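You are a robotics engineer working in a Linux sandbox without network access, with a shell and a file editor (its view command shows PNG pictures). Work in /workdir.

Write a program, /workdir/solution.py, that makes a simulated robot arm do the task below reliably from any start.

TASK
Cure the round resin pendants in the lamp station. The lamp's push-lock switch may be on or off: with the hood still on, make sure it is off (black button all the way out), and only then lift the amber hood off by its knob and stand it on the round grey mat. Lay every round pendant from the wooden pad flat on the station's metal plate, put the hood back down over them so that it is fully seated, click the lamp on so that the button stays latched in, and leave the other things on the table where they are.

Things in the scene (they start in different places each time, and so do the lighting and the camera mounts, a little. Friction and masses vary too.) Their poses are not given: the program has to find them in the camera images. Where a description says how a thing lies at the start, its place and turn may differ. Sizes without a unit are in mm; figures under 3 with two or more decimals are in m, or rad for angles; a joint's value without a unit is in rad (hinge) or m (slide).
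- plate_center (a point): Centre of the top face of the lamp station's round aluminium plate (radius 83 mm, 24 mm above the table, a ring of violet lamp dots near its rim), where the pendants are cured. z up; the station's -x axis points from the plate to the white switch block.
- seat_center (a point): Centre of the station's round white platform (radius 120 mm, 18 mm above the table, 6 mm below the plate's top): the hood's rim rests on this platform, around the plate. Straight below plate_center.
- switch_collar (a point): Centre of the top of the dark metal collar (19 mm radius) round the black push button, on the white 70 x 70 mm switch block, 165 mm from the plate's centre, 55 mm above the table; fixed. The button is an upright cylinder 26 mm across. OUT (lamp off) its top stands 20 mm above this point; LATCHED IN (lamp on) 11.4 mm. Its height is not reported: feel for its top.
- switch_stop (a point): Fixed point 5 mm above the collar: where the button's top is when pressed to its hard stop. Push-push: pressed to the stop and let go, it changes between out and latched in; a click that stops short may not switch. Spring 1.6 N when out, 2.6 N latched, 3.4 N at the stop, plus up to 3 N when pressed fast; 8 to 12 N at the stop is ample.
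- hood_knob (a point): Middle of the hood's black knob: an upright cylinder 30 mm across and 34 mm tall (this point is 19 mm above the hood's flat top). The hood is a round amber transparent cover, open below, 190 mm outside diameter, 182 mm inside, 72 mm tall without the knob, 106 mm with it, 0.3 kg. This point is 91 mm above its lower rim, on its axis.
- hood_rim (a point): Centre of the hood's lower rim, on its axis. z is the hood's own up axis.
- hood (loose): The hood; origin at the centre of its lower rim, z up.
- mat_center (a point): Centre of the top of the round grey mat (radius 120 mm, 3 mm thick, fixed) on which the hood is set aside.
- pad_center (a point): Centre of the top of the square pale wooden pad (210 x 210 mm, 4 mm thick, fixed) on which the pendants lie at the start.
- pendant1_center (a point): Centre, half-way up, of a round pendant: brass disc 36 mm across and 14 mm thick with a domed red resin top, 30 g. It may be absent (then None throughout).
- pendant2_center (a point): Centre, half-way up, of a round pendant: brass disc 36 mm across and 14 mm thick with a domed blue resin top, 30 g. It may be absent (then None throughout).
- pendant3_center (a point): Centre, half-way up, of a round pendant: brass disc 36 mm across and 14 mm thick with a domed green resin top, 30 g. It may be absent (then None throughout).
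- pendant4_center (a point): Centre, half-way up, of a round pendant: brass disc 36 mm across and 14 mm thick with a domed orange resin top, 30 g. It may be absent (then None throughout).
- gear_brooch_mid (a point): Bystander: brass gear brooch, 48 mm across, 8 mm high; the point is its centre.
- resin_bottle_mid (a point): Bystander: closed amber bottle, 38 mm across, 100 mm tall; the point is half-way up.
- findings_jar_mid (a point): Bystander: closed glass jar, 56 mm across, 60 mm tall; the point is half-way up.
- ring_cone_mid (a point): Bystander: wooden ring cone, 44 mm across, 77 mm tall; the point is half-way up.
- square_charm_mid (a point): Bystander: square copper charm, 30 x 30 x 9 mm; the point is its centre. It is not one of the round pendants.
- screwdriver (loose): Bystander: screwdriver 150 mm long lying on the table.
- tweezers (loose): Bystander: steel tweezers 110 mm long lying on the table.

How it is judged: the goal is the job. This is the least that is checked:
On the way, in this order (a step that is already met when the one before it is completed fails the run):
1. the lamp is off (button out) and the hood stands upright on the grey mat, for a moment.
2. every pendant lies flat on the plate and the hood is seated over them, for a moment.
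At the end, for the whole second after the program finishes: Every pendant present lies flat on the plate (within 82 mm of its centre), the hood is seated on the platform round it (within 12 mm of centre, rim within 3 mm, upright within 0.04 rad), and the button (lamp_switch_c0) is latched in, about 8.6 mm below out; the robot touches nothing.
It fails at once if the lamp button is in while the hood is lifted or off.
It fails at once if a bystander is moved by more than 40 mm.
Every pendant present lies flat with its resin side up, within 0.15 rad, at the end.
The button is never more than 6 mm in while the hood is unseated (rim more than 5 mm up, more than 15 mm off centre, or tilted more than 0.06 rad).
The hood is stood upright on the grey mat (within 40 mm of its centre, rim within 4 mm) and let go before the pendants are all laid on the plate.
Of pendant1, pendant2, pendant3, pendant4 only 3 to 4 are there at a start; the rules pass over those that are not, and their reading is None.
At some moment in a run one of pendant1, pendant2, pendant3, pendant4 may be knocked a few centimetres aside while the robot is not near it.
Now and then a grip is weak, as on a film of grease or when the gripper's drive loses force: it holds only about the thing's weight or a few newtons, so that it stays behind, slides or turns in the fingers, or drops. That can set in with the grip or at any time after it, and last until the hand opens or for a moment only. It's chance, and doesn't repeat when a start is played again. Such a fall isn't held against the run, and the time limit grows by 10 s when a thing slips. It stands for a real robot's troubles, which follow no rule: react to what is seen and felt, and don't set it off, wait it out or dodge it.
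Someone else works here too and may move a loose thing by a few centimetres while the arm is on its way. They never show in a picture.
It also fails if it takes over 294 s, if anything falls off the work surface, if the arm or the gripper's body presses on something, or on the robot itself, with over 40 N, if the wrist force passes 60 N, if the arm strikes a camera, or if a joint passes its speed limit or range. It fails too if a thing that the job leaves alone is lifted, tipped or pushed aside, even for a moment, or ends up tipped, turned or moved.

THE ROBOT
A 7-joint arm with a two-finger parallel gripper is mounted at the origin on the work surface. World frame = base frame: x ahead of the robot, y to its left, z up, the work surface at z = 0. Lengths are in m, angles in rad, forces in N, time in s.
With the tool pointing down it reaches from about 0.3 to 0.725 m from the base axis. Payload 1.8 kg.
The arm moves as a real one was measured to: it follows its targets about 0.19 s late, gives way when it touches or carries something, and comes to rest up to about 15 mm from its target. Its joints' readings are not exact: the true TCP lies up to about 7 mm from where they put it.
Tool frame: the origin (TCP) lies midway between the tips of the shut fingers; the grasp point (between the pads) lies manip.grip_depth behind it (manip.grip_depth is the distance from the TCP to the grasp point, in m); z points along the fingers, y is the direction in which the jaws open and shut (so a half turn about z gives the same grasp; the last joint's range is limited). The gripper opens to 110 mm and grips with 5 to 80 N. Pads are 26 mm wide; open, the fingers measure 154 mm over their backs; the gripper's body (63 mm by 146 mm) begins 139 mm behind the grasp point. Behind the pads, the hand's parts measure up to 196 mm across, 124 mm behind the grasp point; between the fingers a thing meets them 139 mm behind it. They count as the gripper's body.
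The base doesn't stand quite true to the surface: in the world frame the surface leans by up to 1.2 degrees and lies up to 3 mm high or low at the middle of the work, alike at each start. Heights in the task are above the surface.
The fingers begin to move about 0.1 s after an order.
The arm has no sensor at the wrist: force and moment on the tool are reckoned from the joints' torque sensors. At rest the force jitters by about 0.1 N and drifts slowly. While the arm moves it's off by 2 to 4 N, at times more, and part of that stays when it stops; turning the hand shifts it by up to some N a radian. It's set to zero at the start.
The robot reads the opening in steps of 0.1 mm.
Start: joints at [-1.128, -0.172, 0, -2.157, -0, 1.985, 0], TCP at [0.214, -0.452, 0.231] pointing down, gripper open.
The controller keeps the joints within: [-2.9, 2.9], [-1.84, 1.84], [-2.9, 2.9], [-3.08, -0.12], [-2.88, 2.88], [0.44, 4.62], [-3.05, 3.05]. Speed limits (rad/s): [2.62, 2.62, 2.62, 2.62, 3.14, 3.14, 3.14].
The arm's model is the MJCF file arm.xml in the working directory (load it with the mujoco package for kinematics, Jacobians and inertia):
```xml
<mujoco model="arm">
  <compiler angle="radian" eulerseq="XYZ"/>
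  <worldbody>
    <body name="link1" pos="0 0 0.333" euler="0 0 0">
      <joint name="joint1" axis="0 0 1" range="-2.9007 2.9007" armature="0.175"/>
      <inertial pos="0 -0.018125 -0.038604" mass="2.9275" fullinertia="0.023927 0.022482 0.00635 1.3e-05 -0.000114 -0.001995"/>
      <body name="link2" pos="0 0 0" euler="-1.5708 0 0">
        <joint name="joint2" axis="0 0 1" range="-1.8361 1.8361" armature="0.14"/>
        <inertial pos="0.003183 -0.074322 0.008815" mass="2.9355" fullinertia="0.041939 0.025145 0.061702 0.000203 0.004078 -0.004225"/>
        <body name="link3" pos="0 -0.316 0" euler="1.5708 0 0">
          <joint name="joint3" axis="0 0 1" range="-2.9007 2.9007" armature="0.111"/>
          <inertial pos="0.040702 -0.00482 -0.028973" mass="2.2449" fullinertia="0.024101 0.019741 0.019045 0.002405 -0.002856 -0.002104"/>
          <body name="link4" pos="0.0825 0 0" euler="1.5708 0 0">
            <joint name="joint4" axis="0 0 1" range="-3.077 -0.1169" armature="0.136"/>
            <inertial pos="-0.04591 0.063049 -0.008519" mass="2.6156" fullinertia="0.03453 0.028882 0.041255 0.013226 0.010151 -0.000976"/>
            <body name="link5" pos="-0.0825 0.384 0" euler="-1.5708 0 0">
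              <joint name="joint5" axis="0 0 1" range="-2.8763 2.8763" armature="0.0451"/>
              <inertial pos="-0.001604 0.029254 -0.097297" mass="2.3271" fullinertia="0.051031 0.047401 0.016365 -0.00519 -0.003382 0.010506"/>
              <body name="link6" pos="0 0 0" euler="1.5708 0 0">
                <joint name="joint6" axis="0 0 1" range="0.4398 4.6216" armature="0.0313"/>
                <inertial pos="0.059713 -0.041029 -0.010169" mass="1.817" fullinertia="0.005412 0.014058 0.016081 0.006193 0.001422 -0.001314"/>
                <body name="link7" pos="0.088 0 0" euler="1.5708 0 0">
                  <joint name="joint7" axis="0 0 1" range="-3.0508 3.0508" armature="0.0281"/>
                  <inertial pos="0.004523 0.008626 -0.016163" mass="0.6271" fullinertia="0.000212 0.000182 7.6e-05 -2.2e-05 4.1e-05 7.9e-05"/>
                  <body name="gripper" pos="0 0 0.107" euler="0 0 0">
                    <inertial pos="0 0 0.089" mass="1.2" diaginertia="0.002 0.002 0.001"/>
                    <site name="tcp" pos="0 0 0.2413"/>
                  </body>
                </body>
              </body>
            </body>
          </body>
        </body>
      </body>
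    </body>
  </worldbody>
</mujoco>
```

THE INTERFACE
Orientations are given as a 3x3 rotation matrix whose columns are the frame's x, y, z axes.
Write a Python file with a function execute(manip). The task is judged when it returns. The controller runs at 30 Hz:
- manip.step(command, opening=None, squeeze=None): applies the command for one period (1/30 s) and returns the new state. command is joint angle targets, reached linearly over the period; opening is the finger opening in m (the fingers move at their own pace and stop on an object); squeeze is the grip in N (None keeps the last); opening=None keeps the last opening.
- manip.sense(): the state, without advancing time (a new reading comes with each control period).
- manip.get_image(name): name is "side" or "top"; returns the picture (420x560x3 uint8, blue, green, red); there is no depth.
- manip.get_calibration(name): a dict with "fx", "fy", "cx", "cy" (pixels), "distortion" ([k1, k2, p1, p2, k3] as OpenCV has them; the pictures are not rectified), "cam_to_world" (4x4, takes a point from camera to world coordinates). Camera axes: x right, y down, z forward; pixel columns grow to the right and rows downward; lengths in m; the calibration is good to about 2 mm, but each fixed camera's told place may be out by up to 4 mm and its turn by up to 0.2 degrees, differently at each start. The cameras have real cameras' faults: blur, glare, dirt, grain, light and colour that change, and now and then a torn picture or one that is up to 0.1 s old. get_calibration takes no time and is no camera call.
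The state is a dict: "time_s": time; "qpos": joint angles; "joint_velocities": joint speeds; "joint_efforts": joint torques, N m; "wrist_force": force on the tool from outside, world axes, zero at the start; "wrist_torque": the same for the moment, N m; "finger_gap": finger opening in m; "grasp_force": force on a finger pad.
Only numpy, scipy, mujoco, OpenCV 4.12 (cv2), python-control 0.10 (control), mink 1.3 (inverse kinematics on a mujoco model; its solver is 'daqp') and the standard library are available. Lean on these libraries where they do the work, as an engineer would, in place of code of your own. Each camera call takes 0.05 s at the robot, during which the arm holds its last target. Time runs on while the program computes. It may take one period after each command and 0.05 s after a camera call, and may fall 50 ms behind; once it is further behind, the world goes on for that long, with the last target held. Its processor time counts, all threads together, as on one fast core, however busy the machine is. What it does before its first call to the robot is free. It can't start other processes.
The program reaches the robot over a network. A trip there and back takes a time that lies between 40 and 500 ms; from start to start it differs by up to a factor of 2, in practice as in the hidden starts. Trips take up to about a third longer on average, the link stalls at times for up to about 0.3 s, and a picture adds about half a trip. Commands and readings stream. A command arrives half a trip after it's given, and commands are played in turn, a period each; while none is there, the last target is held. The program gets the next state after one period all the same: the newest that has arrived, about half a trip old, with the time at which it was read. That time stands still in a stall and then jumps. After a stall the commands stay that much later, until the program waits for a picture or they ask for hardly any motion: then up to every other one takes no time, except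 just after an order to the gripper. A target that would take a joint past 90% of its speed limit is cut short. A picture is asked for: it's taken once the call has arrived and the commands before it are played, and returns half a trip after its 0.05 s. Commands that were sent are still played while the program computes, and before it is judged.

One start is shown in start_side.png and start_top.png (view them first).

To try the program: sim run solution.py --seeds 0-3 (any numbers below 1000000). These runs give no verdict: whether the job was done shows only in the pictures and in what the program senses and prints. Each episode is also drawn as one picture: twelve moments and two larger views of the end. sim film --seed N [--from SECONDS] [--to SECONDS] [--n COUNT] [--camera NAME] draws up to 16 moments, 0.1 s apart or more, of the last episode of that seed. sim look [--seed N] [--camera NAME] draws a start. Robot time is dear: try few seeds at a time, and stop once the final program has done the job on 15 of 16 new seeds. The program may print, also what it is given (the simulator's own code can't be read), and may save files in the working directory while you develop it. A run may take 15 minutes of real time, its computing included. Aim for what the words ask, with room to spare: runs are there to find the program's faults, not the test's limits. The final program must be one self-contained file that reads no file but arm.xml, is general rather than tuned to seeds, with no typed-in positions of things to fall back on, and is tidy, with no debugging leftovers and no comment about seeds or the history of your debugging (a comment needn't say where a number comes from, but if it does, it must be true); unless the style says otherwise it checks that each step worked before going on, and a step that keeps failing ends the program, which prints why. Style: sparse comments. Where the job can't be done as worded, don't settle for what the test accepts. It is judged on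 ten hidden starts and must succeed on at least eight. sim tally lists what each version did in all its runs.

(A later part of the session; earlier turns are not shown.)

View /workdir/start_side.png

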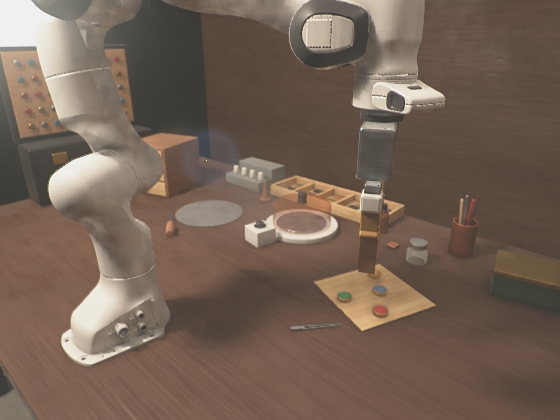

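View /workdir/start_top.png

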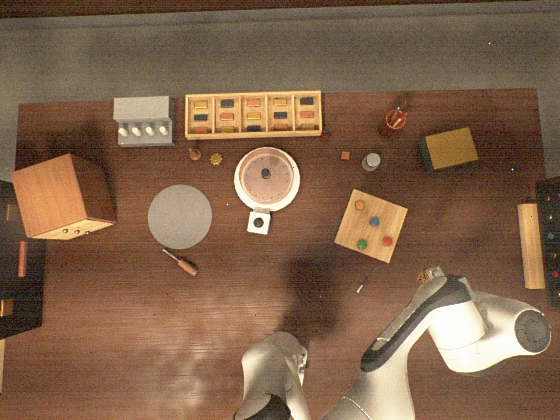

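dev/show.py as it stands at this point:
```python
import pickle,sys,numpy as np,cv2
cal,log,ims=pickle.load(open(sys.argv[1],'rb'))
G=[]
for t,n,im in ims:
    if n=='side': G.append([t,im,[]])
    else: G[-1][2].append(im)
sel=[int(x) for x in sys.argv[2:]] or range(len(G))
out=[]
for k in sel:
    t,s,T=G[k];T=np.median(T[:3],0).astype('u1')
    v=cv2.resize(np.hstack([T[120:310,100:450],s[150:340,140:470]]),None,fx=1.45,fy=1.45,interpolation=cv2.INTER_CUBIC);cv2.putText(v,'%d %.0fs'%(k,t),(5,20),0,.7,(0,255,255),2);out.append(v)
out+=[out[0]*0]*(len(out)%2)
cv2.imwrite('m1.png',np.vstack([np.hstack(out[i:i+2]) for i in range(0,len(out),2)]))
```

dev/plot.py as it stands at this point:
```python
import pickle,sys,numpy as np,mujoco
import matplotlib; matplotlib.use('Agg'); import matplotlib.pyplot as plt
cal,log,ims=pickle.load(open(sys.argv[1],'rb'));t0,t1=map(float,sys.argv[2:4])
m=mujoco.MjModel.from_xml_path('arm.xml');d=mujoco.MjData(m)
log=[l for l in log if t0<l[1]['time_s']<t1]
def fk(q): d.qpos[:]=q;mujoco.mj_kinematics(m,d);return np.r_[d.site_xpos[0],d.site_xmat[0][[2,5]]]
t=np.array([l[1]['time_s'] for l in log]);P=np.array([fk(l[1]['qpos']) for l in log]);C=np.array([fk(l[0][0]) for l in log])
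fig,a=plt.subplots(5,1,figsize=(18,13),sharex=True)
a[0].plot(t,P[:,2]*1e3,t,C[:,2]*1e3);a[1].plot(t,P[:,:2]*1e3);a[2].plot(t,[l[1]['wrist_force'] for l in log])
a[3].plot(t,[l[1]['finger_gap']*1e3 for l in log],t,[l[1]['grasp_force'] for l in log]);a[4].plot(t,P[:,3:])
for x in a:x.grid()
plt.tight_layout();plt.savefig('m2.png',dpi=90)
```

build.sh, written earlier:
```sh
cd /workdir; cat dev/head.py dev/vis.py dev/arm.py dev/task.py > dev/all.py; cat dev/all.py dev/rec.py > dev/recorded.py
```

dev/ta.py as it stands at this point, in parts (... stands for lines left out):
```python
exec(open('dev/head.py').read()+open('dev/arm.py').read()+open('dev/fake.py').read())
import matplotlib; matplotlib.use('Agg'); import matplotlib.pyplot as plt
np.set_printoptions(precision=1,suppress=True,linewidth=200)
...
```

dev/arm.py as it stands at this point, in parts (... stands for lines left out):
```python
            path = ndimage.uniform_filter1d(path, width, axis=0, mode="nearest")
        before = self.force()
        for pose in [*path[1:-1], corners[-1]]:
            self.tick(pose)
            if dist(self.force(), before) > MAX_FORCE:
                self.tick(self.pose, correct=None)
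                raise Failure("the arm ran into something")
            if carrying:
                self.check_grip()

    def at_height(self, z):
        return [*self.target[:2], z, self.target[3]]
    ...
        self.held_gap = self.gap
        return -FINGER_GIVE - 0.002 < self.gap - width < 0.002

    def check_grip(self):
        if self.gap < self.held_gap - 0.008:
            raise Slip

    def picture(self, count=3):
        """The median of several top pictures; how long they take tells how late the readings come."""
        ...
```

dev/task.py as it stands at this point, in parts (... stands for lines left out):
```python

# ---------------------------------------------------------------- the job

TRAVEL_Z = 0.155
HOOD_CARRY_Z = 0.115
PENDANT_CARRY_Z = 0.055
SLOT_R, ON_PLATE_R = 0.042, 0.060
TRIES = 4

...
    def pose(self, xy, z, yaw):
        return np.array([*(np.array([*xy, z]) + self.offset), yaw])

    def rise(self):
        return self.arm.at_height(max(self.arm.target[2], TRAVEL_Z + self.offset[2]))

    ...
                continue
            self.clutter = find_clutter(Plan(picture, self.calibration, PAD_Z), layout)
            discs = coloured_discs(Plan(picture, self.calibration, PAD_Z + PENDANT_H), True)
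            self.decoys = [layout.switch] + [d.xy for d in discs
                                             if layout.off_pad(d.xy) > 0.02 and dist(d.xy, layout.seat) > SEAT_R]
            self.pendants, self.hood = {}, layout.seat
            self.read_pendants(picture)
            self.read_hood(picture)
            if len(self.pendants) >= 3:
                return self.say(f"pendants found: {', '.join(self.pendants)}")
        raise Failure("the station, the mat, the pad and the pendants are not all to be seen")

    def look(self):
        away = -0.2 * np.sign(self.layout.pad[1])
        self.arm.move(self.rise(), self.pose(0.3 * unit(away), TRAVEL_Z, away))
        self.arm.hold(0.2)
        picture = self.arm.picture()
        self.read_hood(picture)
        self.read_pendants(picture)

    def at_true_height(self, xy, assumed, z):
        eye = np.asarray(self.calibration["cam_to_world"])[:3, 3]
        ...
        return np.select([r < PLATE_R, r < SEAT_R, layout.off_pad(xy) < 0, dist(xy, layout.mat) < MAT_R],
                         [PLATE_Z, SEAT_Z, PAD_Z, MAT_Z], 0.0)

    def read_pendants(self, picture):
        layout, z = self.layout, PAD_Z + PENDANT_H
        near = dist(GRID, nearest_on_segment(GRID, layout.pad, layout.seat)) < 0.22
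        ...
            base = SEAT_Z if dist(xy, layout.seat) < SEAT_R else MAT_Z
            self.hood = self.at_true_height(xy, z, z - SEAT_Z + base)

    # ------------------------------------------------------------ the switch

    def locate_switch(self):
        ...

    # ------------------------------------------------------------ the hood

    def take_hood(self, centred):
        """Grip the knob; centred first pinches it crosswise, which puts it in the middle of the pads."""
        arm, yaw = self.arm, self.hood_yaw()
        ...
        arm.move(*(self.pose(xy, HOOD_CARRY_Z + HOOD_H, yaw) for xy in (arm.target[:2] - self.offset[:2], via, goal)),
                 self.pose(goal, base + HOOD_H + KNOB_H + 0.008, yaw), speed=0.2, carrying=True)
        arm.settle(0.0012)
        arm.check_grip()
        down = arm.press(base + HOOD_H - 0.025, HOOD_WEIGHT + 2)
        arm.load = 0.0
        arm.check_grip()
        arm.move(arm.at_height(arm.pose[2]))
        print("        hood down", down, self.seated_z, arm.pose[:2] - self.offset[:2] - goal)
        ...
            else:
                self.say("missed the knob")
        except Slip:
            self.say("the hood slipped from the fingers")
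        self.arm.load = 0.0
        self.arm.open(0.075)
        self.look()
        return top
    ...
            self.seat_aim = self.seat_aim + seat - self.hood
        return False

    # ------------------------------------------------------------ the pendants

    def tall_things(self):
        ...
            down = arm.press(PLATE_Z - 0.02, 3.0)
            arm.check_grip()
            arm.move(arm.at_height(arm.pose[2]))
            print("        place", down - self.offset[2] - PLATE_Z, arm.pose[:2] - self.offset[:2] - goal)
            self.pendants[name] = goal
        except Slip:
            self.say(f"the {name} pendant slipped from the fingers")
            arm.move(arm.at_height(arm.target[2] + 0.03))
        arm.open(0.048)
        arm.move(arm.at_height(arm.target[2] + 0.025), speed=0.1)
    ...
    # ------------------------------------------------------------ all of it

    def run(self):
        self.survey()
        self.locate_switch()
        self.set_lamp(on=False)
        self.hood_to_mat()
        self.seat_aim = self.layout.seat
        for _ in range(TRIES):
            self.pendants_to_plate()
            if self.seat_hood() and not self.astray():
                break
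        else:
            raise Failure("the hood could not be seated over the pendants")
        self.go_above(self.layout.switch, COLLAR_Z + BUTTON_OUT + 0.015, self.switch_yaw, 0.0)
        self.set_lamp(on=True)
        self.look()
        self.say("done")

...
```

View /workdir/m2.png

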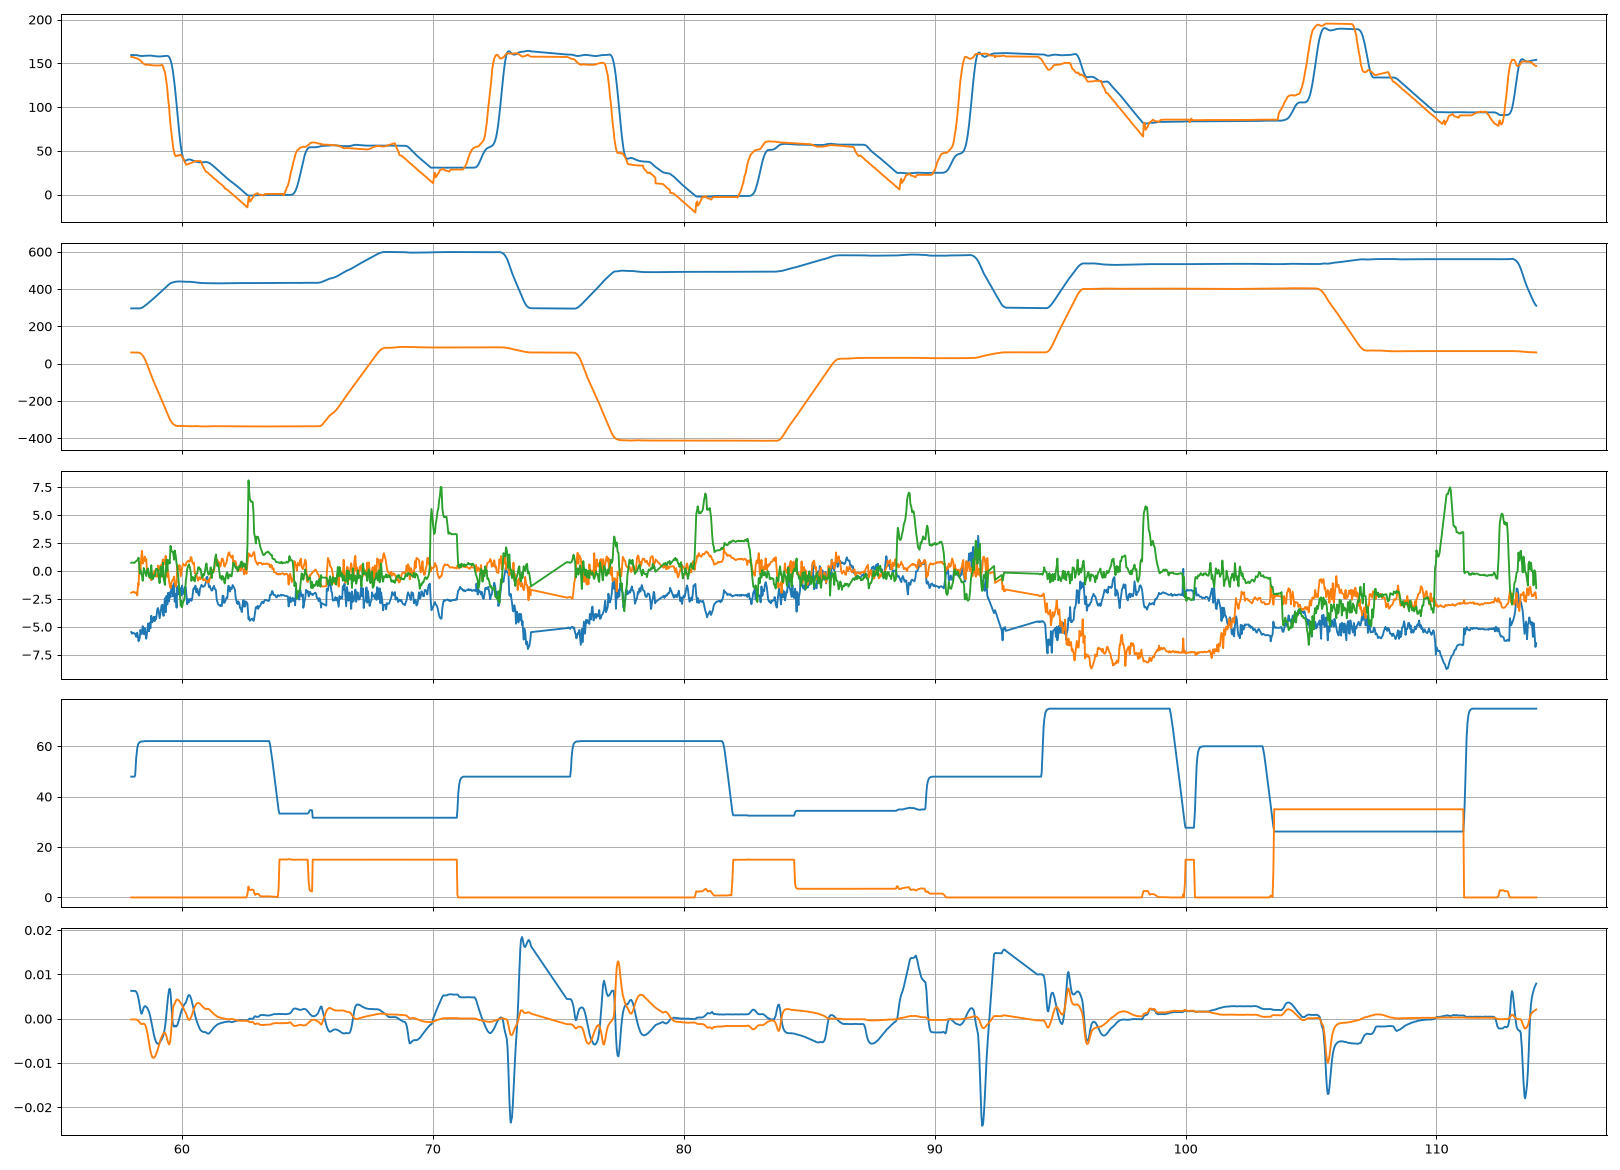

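```bash
cd /workdir; python3 - <<'E'
s=open('dev/arm.py').read()
s=s.replace('''            if carrying:
                self.check_grip()
''','''            if carrying and self.lost():
                for share in np.linspace(1, 0, 8):
                    self.tick(self.target + step * share)
                raise Slip
''').replace('''            self.tick(pose)
            if dist(self.force()''','''            step = pose - self.target
            self.tick(pose)
            if dist(self.force()''')
s=s.replace('''    def check_grip(self):
        if self.gap < self.held_gap - 0.008:
            raise Slip
''','''    def lost(self):
        return self.gap < self.held_gap - 0.008

    def set_down(self, lowest, force):
        """Lower what is held until it stands, and ease off. Returns the tool's height there."""
        if self.lost():
            raise Slip
        z = self.press(lowest, force)
        self.load = 0.0
        if z is None or self.lost():
            raise Slip
        self.move(self.at_height(self.pose[2]))
        return z
''')
open('dev/arm.py','w').write(s)

s=open('dev/task.py').read()
def rep(a,b,new):
    global s
    i=s.index(a);j=s.index(b,i);s=s[:i]+new+s[j:]
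rep("            self.decoys =","            self.pendants, self.hood","""            self.decoys = [d for d in discs if layout.off_pad(d.xy) > -0.02 and dist(d.xy, layout.seat) > SEAT_R]
""")
s=s.replace("""            self.read_pendants(picture)
            self.read_hood(picture)
            if len""","""            self.read_hood(picture)
            self.read_pendants(picture)
            if len""")
s=s.replace("self.pose(0.3 * unit(away), TRAVEL_Z, away)","self.pose(0.3 * unit(away), VIEW_Z, away - 0.5)").replace("TRAVEL_Z = 0.155","TRAVEL_Z, VIEW_Z = 0.155, 0.26")
rep("    def read_pendants","    # ------------------------------------------------------------ the switch",'''    def is_decoy(self, disc):
        return any(dist(disc.xy, d.xy) < 0.015 and (disc.score < d.score + 0.2 or d.score > 0.3) for d in self.decoys)

    def read_pendants(self, picture):
        """Update the pendants' places. Colours seen through the hood are not trusted."""
        layout, z = self.layout, PAD_Z + PENDANT_H
        near = dist(GRID, nearest_on_segment(GRID, layout.pad, layout.seat)) < 0.22
        near &= (dist(GRID, self.hood) > HOOD_R + 0.01) & (dist(GRID, layout.switch) > BLOCK_SIDE / 2)
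        discs = [d for d in coloured_discs(Plan(picture, self.calibration, z), near)
                 if d.score > 0.25 and not self.is_decoy(d)]
        print("        discs", [(d.colour, round(d.score, 2)) for d in discs])
        for disc in discs:
            disc.xy = self.at_true_height(disc.xy, z, self.ground(disc.xy) + PENDANT_H)
            if layout.off_pad(disc.xy) < -0.02:
                self.pendants.setdefault(disc.colour, disc.xy)
        self.unseen = []
        for name, last in self.pendants.items():
            covered = dist(last, self.hood) < HOOD_R + 0.01
            best = max((d for d in discs if d.colour == name and (d.score > 0.35 or not covered)), default=None,
                       key=lambda d: d.score - min(dist(d.xy, last), 0.15))
            if best is not None:
                self.pendants[name] = best.xy
            elif not covered:
                self.unseen.append(name)

    def read_hood(self, picture):
        """Update the hood's place from its knob: a dark round spot inside the hood's outline."""
        layout, z = self.layout, SEAT_Z + HOOD_H + KNOB_H / 2
        plan, top = Plan(picture, self.calibration, z), Plan(picture, self.calibration, HOOD_H + SEAT_Z / 2)
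        near = dist(GRID, nearest_on_segment(GRID, layout.mat, layout.seat)) < 0.12
        near &= dist(GRID, self.at_true_height(layout.switch, COLLAR_Z, z)) > 0.04
        dark = plan.dark_spots(KNOB_D / 2)
        outline = cv2.dilate(np.maximum(top.circles(HOOD_R), 0), np.ones((7, 7)))
        expected = np.exp(-0.5 * (dist(GRID, self.hood) / 0.015) ** 2).astype(np.float32)
        score = np.sqrt(np.maximum(dark, 0)) * np.maximum(plan.circles(KNOB_D / 2 + 0.001), 0)
        found = peaks(score * (0.1 + outline + 0.2 * expected), 3, 0.02, near)
        print("        knob", [(np.round(xy, 4), round(v, 3), round(float(sample(outline, xy)), 2)) for xy, v in found])
        self.hood_seen = bool(found) and found[0][1] > 0.04
        if self.hood_seen:
            xy = max(peaks(dark, 1, 0, dist(GRID, found[0][0]) < 0.008), default=found[0])[0]
            base = SEAT_Z if dist(xy, layout.seat) < SEAT_R else MAT_Z
            self.hood = self.at_true_height(xy, z, z - SEAT_Z + base)

''')
rep("    def take_hood","    # ------------------------------------------------------------ the pendants",'''    def feel_hood(self, yaw):
        """Come down astride the knob until the fingers rest on the hood's top; returns that height."""
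        self.go_above(self.hood, SEAT_Z + HOOD_H + KNOB_H + 0.02, yaw, HOOD_OPENING)
        return self.arm.feel(HOOD_H - 0.025, 0.035)

    def take_hood(self, centred):
        """Grip the knob; centred first pinches it crosswise, which puts it in the middle of the pads."""
        arm, yaw = self.arm, self.hood_yaw
        top = self.feel_hood(quarter_turn(self.hood, yaw) if centred else yaw)
        if top is None:
            return False
        arm.move(arm.at_height(top + 0.004))
        if centred:
            arm.settle(0.002)
            arm.close_on(KNOB_D, 15)
            arm.open(HOOD_OPENING)
            arm.move([*arm.target[:3], yaw])
        arm.settle(0.002)
        held = arm.close_on(KNOB_D, 35)
        print("        hood grip", held, arm.gap, arm.pad_force, top - self.offset[2], arm.pose[:2] - self.offset[:2] - self.hood)
        if self.seated_z is None and held:
            self.seated_z = top
        return held

    def carry_hood(self, goal, base):
        """Stand the held hood at goal and let go. Returns the height at which its top is felt there."""
        arm, yaw = self.arm, self.hood_yaw
        start = self.tool_xy()
        via = detour(start, goal, dist(GRID, self.layout.switch), HOOD_R + 0.035)
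        arm.load = HOOD_WEIGHT
        arm.move(arm.at_height(arm.target[2] + 0.015), speed=0.08, carrying=True)
        if arm.pad_force < 0.5 * arm.squeeze:
            arm.set_down(HOOD_H - 0.025, HOOD_WEIGHT + 2)
            raise Slip
        arm.move(*(self.pose(xy, HOOD_CARRY_Z + HOOD_H, yaw) for xy in (start, via, goal)),
                 self.pose(goal, base + HOOD_H + KNOB_H + 0.008, yaw), speed=0.2, carrying=True)
        arm.settle(0.0012)
        down = arm.set_down(base + HOOD_H - 0.025, HOOD_WEIGHT + 2)
        print("        hood down", down, self.seated_z, arm.pose[:2] - self.offset[:2] - goal)
        arm.open(HOOD_OPENING)
        self.hood = goal
        arm.move(arm.at_height(arm.pose[2] + 0.005))
        return arm.feel(base + HOOD_H - 0.025, 0.02)

    def move_hood(self, goal, base, centred):
        """One try at moving the hood, followed by a look. Returns the felt height of its top, or None."""
        top = None
        try:
            if self.take_hood(centred):
                top = self.carry_hood(goal, base)
            else:
                self.say("missed the knob")
        except Slip:
            self.say("the hood slipped in the fingers")
            self.hood = self.tool_xy()
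        self.arm.load = 0.0
        self.arm.open(HOOD_OPENING)
        self.look()
        return top

    def hood_to_mat(self):
        mat = self.layout.mat
        spots = GRID[dist(GRID, mat) < 0.018]
        goal = spots[np.argmax(np.minimum(sample(room(self.clutter), spots), MAT_R + 0.005) - 0.3 * dist(spots, mat))]
        for _ in range(TRIES):
            top = self.move_hood(goal, MAT_Z, centred=self.seated_z is not None)
            if top is not None and abs(top - self.offset[2] - MAT_Z - HOOD_H) < 0.018 and dist(self.hood, mat) < 0.03:
                return self.say(f"hood stands on the mat, {dist(self.hood, mat) * 1000:.0f} mm from its centre")
        raise Failure("the hood could not be stood on the mat")

    def seat_hood(self):
        """One try. True if the knob is over the plate's centre and the hood's top as low as at the start."""
        seat = self.layout.seat
        top = self.move_hood(self.seat_aim, SEAT_Z, centred=True)
        aside = dist(self.hood, seat)
        if top is not None and 0.004 < aside < 0.02:
            self.seat_aim = self.seat_aim + seat - self.hood
        if aside > 0.012:
            return False
        if top is None:
            top = self.feel_hood(self.hood_yaw)
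        high = np.inf if top is None else top - self.seated_z
        self.say(f"hood is {aside * 1000:.1f} mm off centre and {high * 1000:.1f} mm above its seat")
        return abs(high) < 0.0018

''')
s=s.replace("SLOT_R, ON_PLATE_R","HOOD_OPENING = 0.08\nSLOT_R, ON_PLATE_R",1)
s=s.replace("    def rise(self):","    def tool_xy(self):\n        return self.arm.pose[:2] - self.offset[:2]\n\n    def rise(self):")
rep("            arm.check_grip()\n            down = arm.press(PLATE_Z","            print(\"        place\"","            down = arm.set_down(PLATE_Z - 0.02, 3.0)\n")
s=s.replace('''slipped from the fingers")
            arm.move(arm.at_height(arm.target[2] + 0.03))''','''slipped from the fingers")
            self.pendants[name] = self.tool_xy()
            arm.move(arm.at_height(arm.target[2] + 0.03))''')
rep("        self.survey()\n","        self.go_above(self.layout.switch, COLLAR_Z + BUTTON_OUT",'''        self.survey()
        self.seat_aim = self.layout.seat
        self.hood_yaw = (bearing(self.layout.seat) + bearing(self.layout.mat)) / 2
        self.locate_switch()
        self.set_lamp(on=False)
        for _ in range(TRIES):
            if dist(self.hood, self.layout.seat) < HOOD_R + SEAT_R:
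                self.hood_to_mat()
            self.pendants_to_plate()
            if self.seat_hood() and not self.astray():
                break
        else:
            raise Failure("the hood could not be seated over the pendants")
''')
open('dev/task.py','w').write(s)
E
sh dev/build.sh; time sim run dev/recorded.py --seeds 9,11,18 2>&1 | tee data/run5.txt
```

```text
seed 9: ran (135.22 s, 7.04 s of it while the program computed)
  peaks (forces smoothed over 0.04 s; joint_speed as a share of its limit): {'wrist_N': 17.23, 'joint_speed': 0.47}; upsets: ['pendant3 knocked at 37.9 s']
  printed:
    data/r_370999.pkl
            knob [(array([ 0.5884, -0.1107]), 0.279, 0.36), (array([ 0.673 , -0.0195]), 0.01, 0.09), (array([ 0.6172, -0.2148]), 0.009, 0.01)]
            discs [('blue', 0.67), ('red', 0.6), ('green', 0.54)]
       0.0 s  pendants found: blue, red, green
            switch [True, True] [ 0.0018 -0.0071] 0.05011335047345822
      16.1 s  switch felt [ 1.8 -7.1 -2. ] mm from where it was seen
      19.2 s  button top 10.7 mm above the collar
      23.5 s  button top 19.7 mm above the collar
      24.1 s  lamp is off
            hood grip True 0.027263 34.99995618243702 0.09080312742119107 [ 0.0006 -0.0002]
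            hood down 0.08297768416081086 0.08882809335626021 [0.0014 0.0013]
            knob [(array([0.4525, 0.3156]), 0.269, 0.53), (array([0.4687, 0.2578]), 0.026, 0.11), (array([ 0.6868, -0.0357]), 0.01, 0.08)]
            discs [('green', 0.79), ('blue', 0.72), ('red', 0.54)]
      42.9 s  hood stands on the mat, 8 mm from its centre
            pick blue True 0.033291 15.027519648720045 -0.0028095340781200857 0.0005713517033757998 [ 0.0001 -0.0005] 0.026547734 0.062
            place 0.002003459310810529 [-0.0001  0.0001]
            knob [(array([0.4527, 0.3156]), 0.268, 0.52), (array([ 0.6159, -0.0962]), 0.043, 0.18), (array([0.4697, 0.2578]), 0.022, 0.11)]
            discs [('green', 0.82), ('red', 0.55), ('blue', 0.49)]
            seen {'blue': array([ 0.9, -4.1]), 'red': array([ 0.6, -0.1]), 'green': array([-0.4,  0. ])} []
            pick red True 0.033428 15.113994424218617 -0.0038318131930873862 0.0005836601432734068 [0.0007 0.0003] 0.16016626 0.062
            place 0.00200488464865059 [0.0007 0.0004]
            knob [(array([0.4525, 0.3149]), 0.258, 0.48), (array([ 0.5689, -0.0656]), 0.073, 0.14), (array([ 0.6155, -0.0968]), 0.036, 0.17)]
            discs [('green', 0.8), ('red', 0.64), ('blue', 0.42)]
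            seen {'blue': array([-0.1, -0.3]), 'red': array([ 0.4, -1.6]), 'green': array([0.1, 0.9])} []
            pick green True 0.033153999999999996 14.998508502540062 -0.0009501653467593393 0.001008133086894264 [-0.0001 -0.0003] 0.08443552 0.062
            place 0.003697042001291173 [0.0014 0.0006]
            knob [(array([0.4526, 0.3156]), 0.271, 0.51), (array([ 0.5683, -0.0647]), 0.083, 0.16), (array([ 0.588 , -0.1404]), 0.081, 0.24)]
            discs [('red', 0.65), ('green', 0.55), ('blue', 0.45)]
            seen {'blue': array([0.1, 0.4]), 'red': array([-0.3,  0.1]), 'green': array([ 0.7, -1.6])} []
      93.3 s  every pendant lies on the plate
            hood grip True 0.027126 34.994692827240215 0.08295858042309237 [-0.0008  0.0028]
            hood down 0.09471167034920511 0.08882809335626021 [ 0.0011 -0.0008]
            knob [(array([ 0.5953, -0.108 ]), 0.241, 0.37), (array([ 0.5686, -0.0646]), 0.088, 0.19), (array([ 0.5886, -0.1423]), 0.079, 0.26)]
            discs []
     119.0 s  hood is 2.4 mm off centre and 0.5 mm above its seat
     124.7 s  button top 19.9 mm above the collar
     129.3 s  button top 10.9 mm above the collar
     130.0 s  lamp is on
            knob [(array([ 0.5957, -0.1078]), 0.222, 0.35), (array([ 0.5688, -0.0647]), 0.075, 0.16), (array([ 0.5887, -0.142 ]), 0.066, 0.22)]
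            discs []
     131.7 s  done
seed 11: ran (138.3 s, 5.79 s of it while the program computed)
  peaks (forces smoothed over 0.04 s; joint_speed as a share of its limit): {'wrist_N': 14.99, 'joint_speed': 0.53}; upsets: ['pendant4 knocked at 22.5 s']
  printed:
    data/r_369909.pkl
            knob [(array([ 0.5984, -0.0662]), 0.428, 0.58), (array([ 0.4552, -0.2308]), 0.014, 0.2), (array([ 0.4734, -0.145 ]), 0.009, 0.1)]
            discs [('blue', 0.9), ('red', 0.75), ('orange', 0.52)]
       0.0 s  pendants found: blue, red, orange
            switch [True, True] [ 0.0088 -0.0057] 0.05062480677584852
      17.5 s  switch felt [ 8.8 -5.7 -1.2] mm from where it was seen
      20.8 s  button top 10.8 mm above the collar
      24.8 s  button top 20.0 mm above the collar
      25.4 s  lamp is off
            hood grip True 0.027263 34.99453364638612 0.09146081841991824 [0.0007 0.0004]
            hood down 0.07353298097882033 0.09030768323541294 [-0. -0.]
            knob [(array([ 0.3988, -0.3563]), 0.391, 0.71), (array([ 0.4473, -0.3245]), 0.039, 0.1), (array([ 0.4462, -0.151 ]), 0.017, 0.11)]
            discs [('blue', 0.89), ('red', 0.78), ('orange', 0.71)]
      43.8 s  hood stands on the mat, 8 mm from its centre
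            pick orange True 0.03288 10.948003957086092 0.011596061576059254 0.0005934206054354629 [-0.0007 -0.0001] 0.042309757 0.062
            place 0.000258782847040423 [ 0.0042 -0.0001]
            knob [(array([ 0.3991, -0.3563]), 0.401, 0.72), (array([ 0.5713, -0.09  ]), 0.083, 0.27), (array([ 0.4476, -0.3243]), 0.035, 0.1)]
            discs [('blue', 0.88), ('red', 0.78), ('orange', 0.76)]
            seen {'blue': array([ 0.2, -0. ]), 'red': array([0.5, 0.8]), 'orange': array([5.5, 2.6])} []
            pick blue True 0.032469 15.017702383156575 0.007677209846789639 0.00022787500134616168 [0.     0.0003] 0.066299714 0.062
            place 0.0011121377081814432 [-0.0002  0.0001]
            knob [(array([ 0.3986, -0.356 ]), 0.439, 0.8), (array([ 0.6197, -0.0827]), 0.192, 0.32), (array([ 0.5728, -0.0889]), 0.118, 0.36)]
            discs [('blue', 0.85), ('orange', 0.78), ('red', 0.74)]
            seen {'blue': array([0.4, 3. ]), 'red': array([0.1, 0.3]), 'orange': array([-0.6, -1.2])} []
            pick red True 0.032469 15.045589975488838 0.009129069384734383 0.00021474711218663622 [-0.0005  0.    ] 0.11839118 0.062
            place 0.0013019379959338384 [0.0003 0.0002]
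            knob [(array([ 0.3987, -0.3561]), 0.436, 0.76), (array([ 0.555 , -0.0342]), 0.086, 0.17), (array([ 0.6211, -0.083 ]), 0.064, 0.27)]
            discs [('red', 0.82), ('orange', 0.68), ('blue', 0.65)]
            seen {'blue': array([1.8, 0.1]), 'red': array([-0.5,  4.4]), 'orange': array([0.8, 0.9])} []
     100.2 s  every pendant lies on the plate
            hood grip True 0.026167 35.00008898845408 0.07038968477209037 [ 0.0007 -0.0012]
            hood down 0.09370268679728522 0.09030768323541294 [ 0.0001 -0.0004]
            knob [(array([ 0.5977, -0.0643]), 0.458, 0.74), (array([ 0.5587, -0.0348]), 0.121, 0.25), (array([ 0.5695, -0.0903]), 0.111, 0.32)]
            discs []
     123.9 s  hood is 3.4 mm off centre and 0.3 mm above its seat
     128.9 s  button top 19.7 mm above the collar
     133.7 s  button top 10.5 mm above the collar
     134.4 s  lamp is on
            knob [(array([ 0.5975, -0.0644]), 0.469, 0.77), (array([ 0.5562, -0.0352]), 0.141, 0.27), (array([ 0.5679, -0.0908]), 0.117, 0.33)]
            discs []
     135.9 s  done
seed 18: ran (156.67 s, 7.47 s of it while the program computed)
  peaks (forces smoothed over 0.04 s; joint_speed as a share of its limit): {'wrist_N': 14.14, 'joint_speed': 0.48}; upsets: ['pendant2 knocked at 7.5 s']
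  printed:
    data/r_387827.pkl
            knob [(array([0.57  , 0.0283]), 0.57, 0.71), (array([ 0.6561, -0.1575]), 0.013, 0.16), (array([ 0.5349, -0.1968]), 0.011, 0.08)]
            discs [('green', 0.73), ('red', 0.7), ('blue', 0.7), ('orange', 0.45)]
       0.0 s  pendants found: green, red, blue, orange
            switch [True, True] [ 0.0047 -0.0013] 0.05334052063551209
      14.8 s  switch felt [ 4.7 -1.3  1.5] mm from where it was seen
      17.2 s  button top 19.9 mm above the collar
      17.9 s  lamp is off
            hood grip True 0.027263 34.993167207576334 0.08959209765576007 [ 0.0004 -0.0001]
            hood down 0.07385291419874271 0.09107788601361225 [0.0003 0.0001]
            knob [(array([ 0.5604, -0.3333]), 0.405, 0.83), (array([ 0.6152, -0.3334]), 0.024, 0.12), (array([ 0.6558, -0.1581]), 0.017, 0.13)]
            discs [('green', 0.75), ('blue', 0.73), ('red', 0.71), ('orange', 0.49)]
      37.3 s  hood stands on the mat, 11 mm from its centre
            pick blue True 0.033428 15.106138274968544 0.003012511518346205 0.00042097232358928593 [0.0004 0.0002] 0.03743254 0.062
            place -0.0006769902523730276 [0.0004 0.    ]
            knob [(array([ 0.5596, -0.3329]), 0.419, 0.82), (array([ 0.5425, -0.0075]), 0.168, 0.31), (array([ 0.6157, -0.3332]), 0.024, 0.11)]
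            discs [('blue', 0.86), ('green', 0.74), ('red', 0.71), ('orange', 0.47)]
            seen {'green': array([-0. , -0.2]), 'red': array([ 0. , -0.1]), 'blue': array([1.1, 3.7]), 'orange': array([0.1, 0. ])} []
            pick orange True 0.033291 15.044820112225352 0.002861166632100464 0.0005265349403138497 [0.0001 0.0004] 0.06707625 0.062
            place 3.819975752988869e-05 [0.0007 0.0004]
            knob [(array([ 0.5605, -0.333 ]), 0.433, 0.83), (array([ 0.5425, -0.0076]), 0.193, 0.32), (array([0.5938, 0.0117]), 0.132, 0.27)]
            discs [('blue', 0.87), ('orange', 0.83), ('green', 0.78), ('red', 0.71)]
            seen {'green': array([-0.2,  0.2]), 'red': array([-0.1,  0.5]), 'blue': array([-0.4, -0.1]), 'orange': array([-0.9,  2.9])} []
            pick green True 0.034797999999999996 2.089558464331276 0.005495949782075137 0.0002577789069046488 [0.0002 0.0006] 0.02616874 0.062
      80.2 s  the green pendant slipped from the fingers
            knob [(array([ 0.5596, -0.3329]), 0.428, 0.82), (array([ 0.5426, -0.008 ]), 0.168, 0.31), (array([0.5938, 0.0117]), 0.129, 0.27)]
            discs [('orange', 0.86), ('blue', 0.85), ('green', 0.72), ('red', 0.71)]
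            seen {'green': array([-0.1, -4.6]), 'red': array([ 0.1, -0.4]), 'blue': array([ 0.1, -0.9]), 'orange': array([0.4, 0.1])} []
            pick green True 0.032469 15.0145749978401 0.005205680647047638 0.00034206122938015837 [-0.0002  0.0005] 0.026499225 0.062
            place 7.501105528562313e-05 [ 0.0009 -0.0001]
            knob [(array([ 0.5597, -0.3327]), 0.416, 0.82), (array([ 0.5426, -0.0083]), 0.162, 0.31), (array([0.5943, 0.0116]), 0.131, 0.28)]
            discs [('orange', 0.85), ('blue', 0.83), ('green', 0.78), ('red', 0.71)]
            seen {'green': array([1.9, 0.5]), 'red': array([ 0.1, -0.1]), 'blue': array([ 0.1, -0.2]), 'orange': array([0., 0.])} []
            pick red True 0.032469 15.052074692939641 0.004798233309072458 0.00042569998842811874 [-0.0004  0.0003] 0.12042539 0.062
            place 0.0004584745689360792 [ 0.0004 -0.0004]
            knob [(array([ 0.5596, -0.3328]), 0.425, 0.82), (array([0.5762, 0.0608]), 0.188, 0.29), (array([ 0.5429, -0.008 ]), 0.181, 0.35)]
            discs [('red', 0.89), ('blue', 0.85), ('orange', 0.85), ('green', 0.79)]
            seen {'green': array([-0. ,  0.6]), 'red': array([ 0.8, -0.3]), 'blue': array([-0.4,  0.1]), 'orange': array([-0.9,  0. ])} []
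     116.9 s  every pendant lies on the plate
            hood grip True 0.026029999999999998 35.0003993336577 0.06973907064365145 [-0.0001 -0.0025]
            hood down 0.09629178738600944 0.09107788601361225 [ 0.0003 -0.0003]
            knob [(array([0.5675, 0.0298]), 0.537, 0.63), (array([0.5764, 0.0622]), 0.161, 0.37), (array([ 0.5418, -0.0074]), 0.126, 0.38)]
            discs []
     140.4 s  hood is 2.3 mm off centre and 0.8 mm above its seat
     146.2 s  button top 19.6 mm above the collar
     151.0 s  button top 10.7 mm above the collar
     151.6 s  lamp is on
            knob [(array([0.5675, 0.0298]), 0.615, 0.74), (array([0.5765, 0.0622]), 0.176, 0.41), (array([ 0.5413, -0.0078]), 0.139, 0.38)]
            discs []
     153.9 s  done
seed 9 drawn, picture: /workdir/pics/film_7_9.png
seed 11 drawn, picture: /workdir/pics/film_7_11.png
seed 18 drawn, picture: /workdir/pics/film_7_18.png
3 run

real	3m44.797s
user	0m0.045s
sys	0m0.013s
```

View /workdir/pics/film_7_9.png

```bash
cd /workdir; python3 dev/show.py data/r_387827.pkl; python3 dev/plot.py data/r_369909.pkl 44 64
```

View /workdir/m1.png

View /workdir/m2.png

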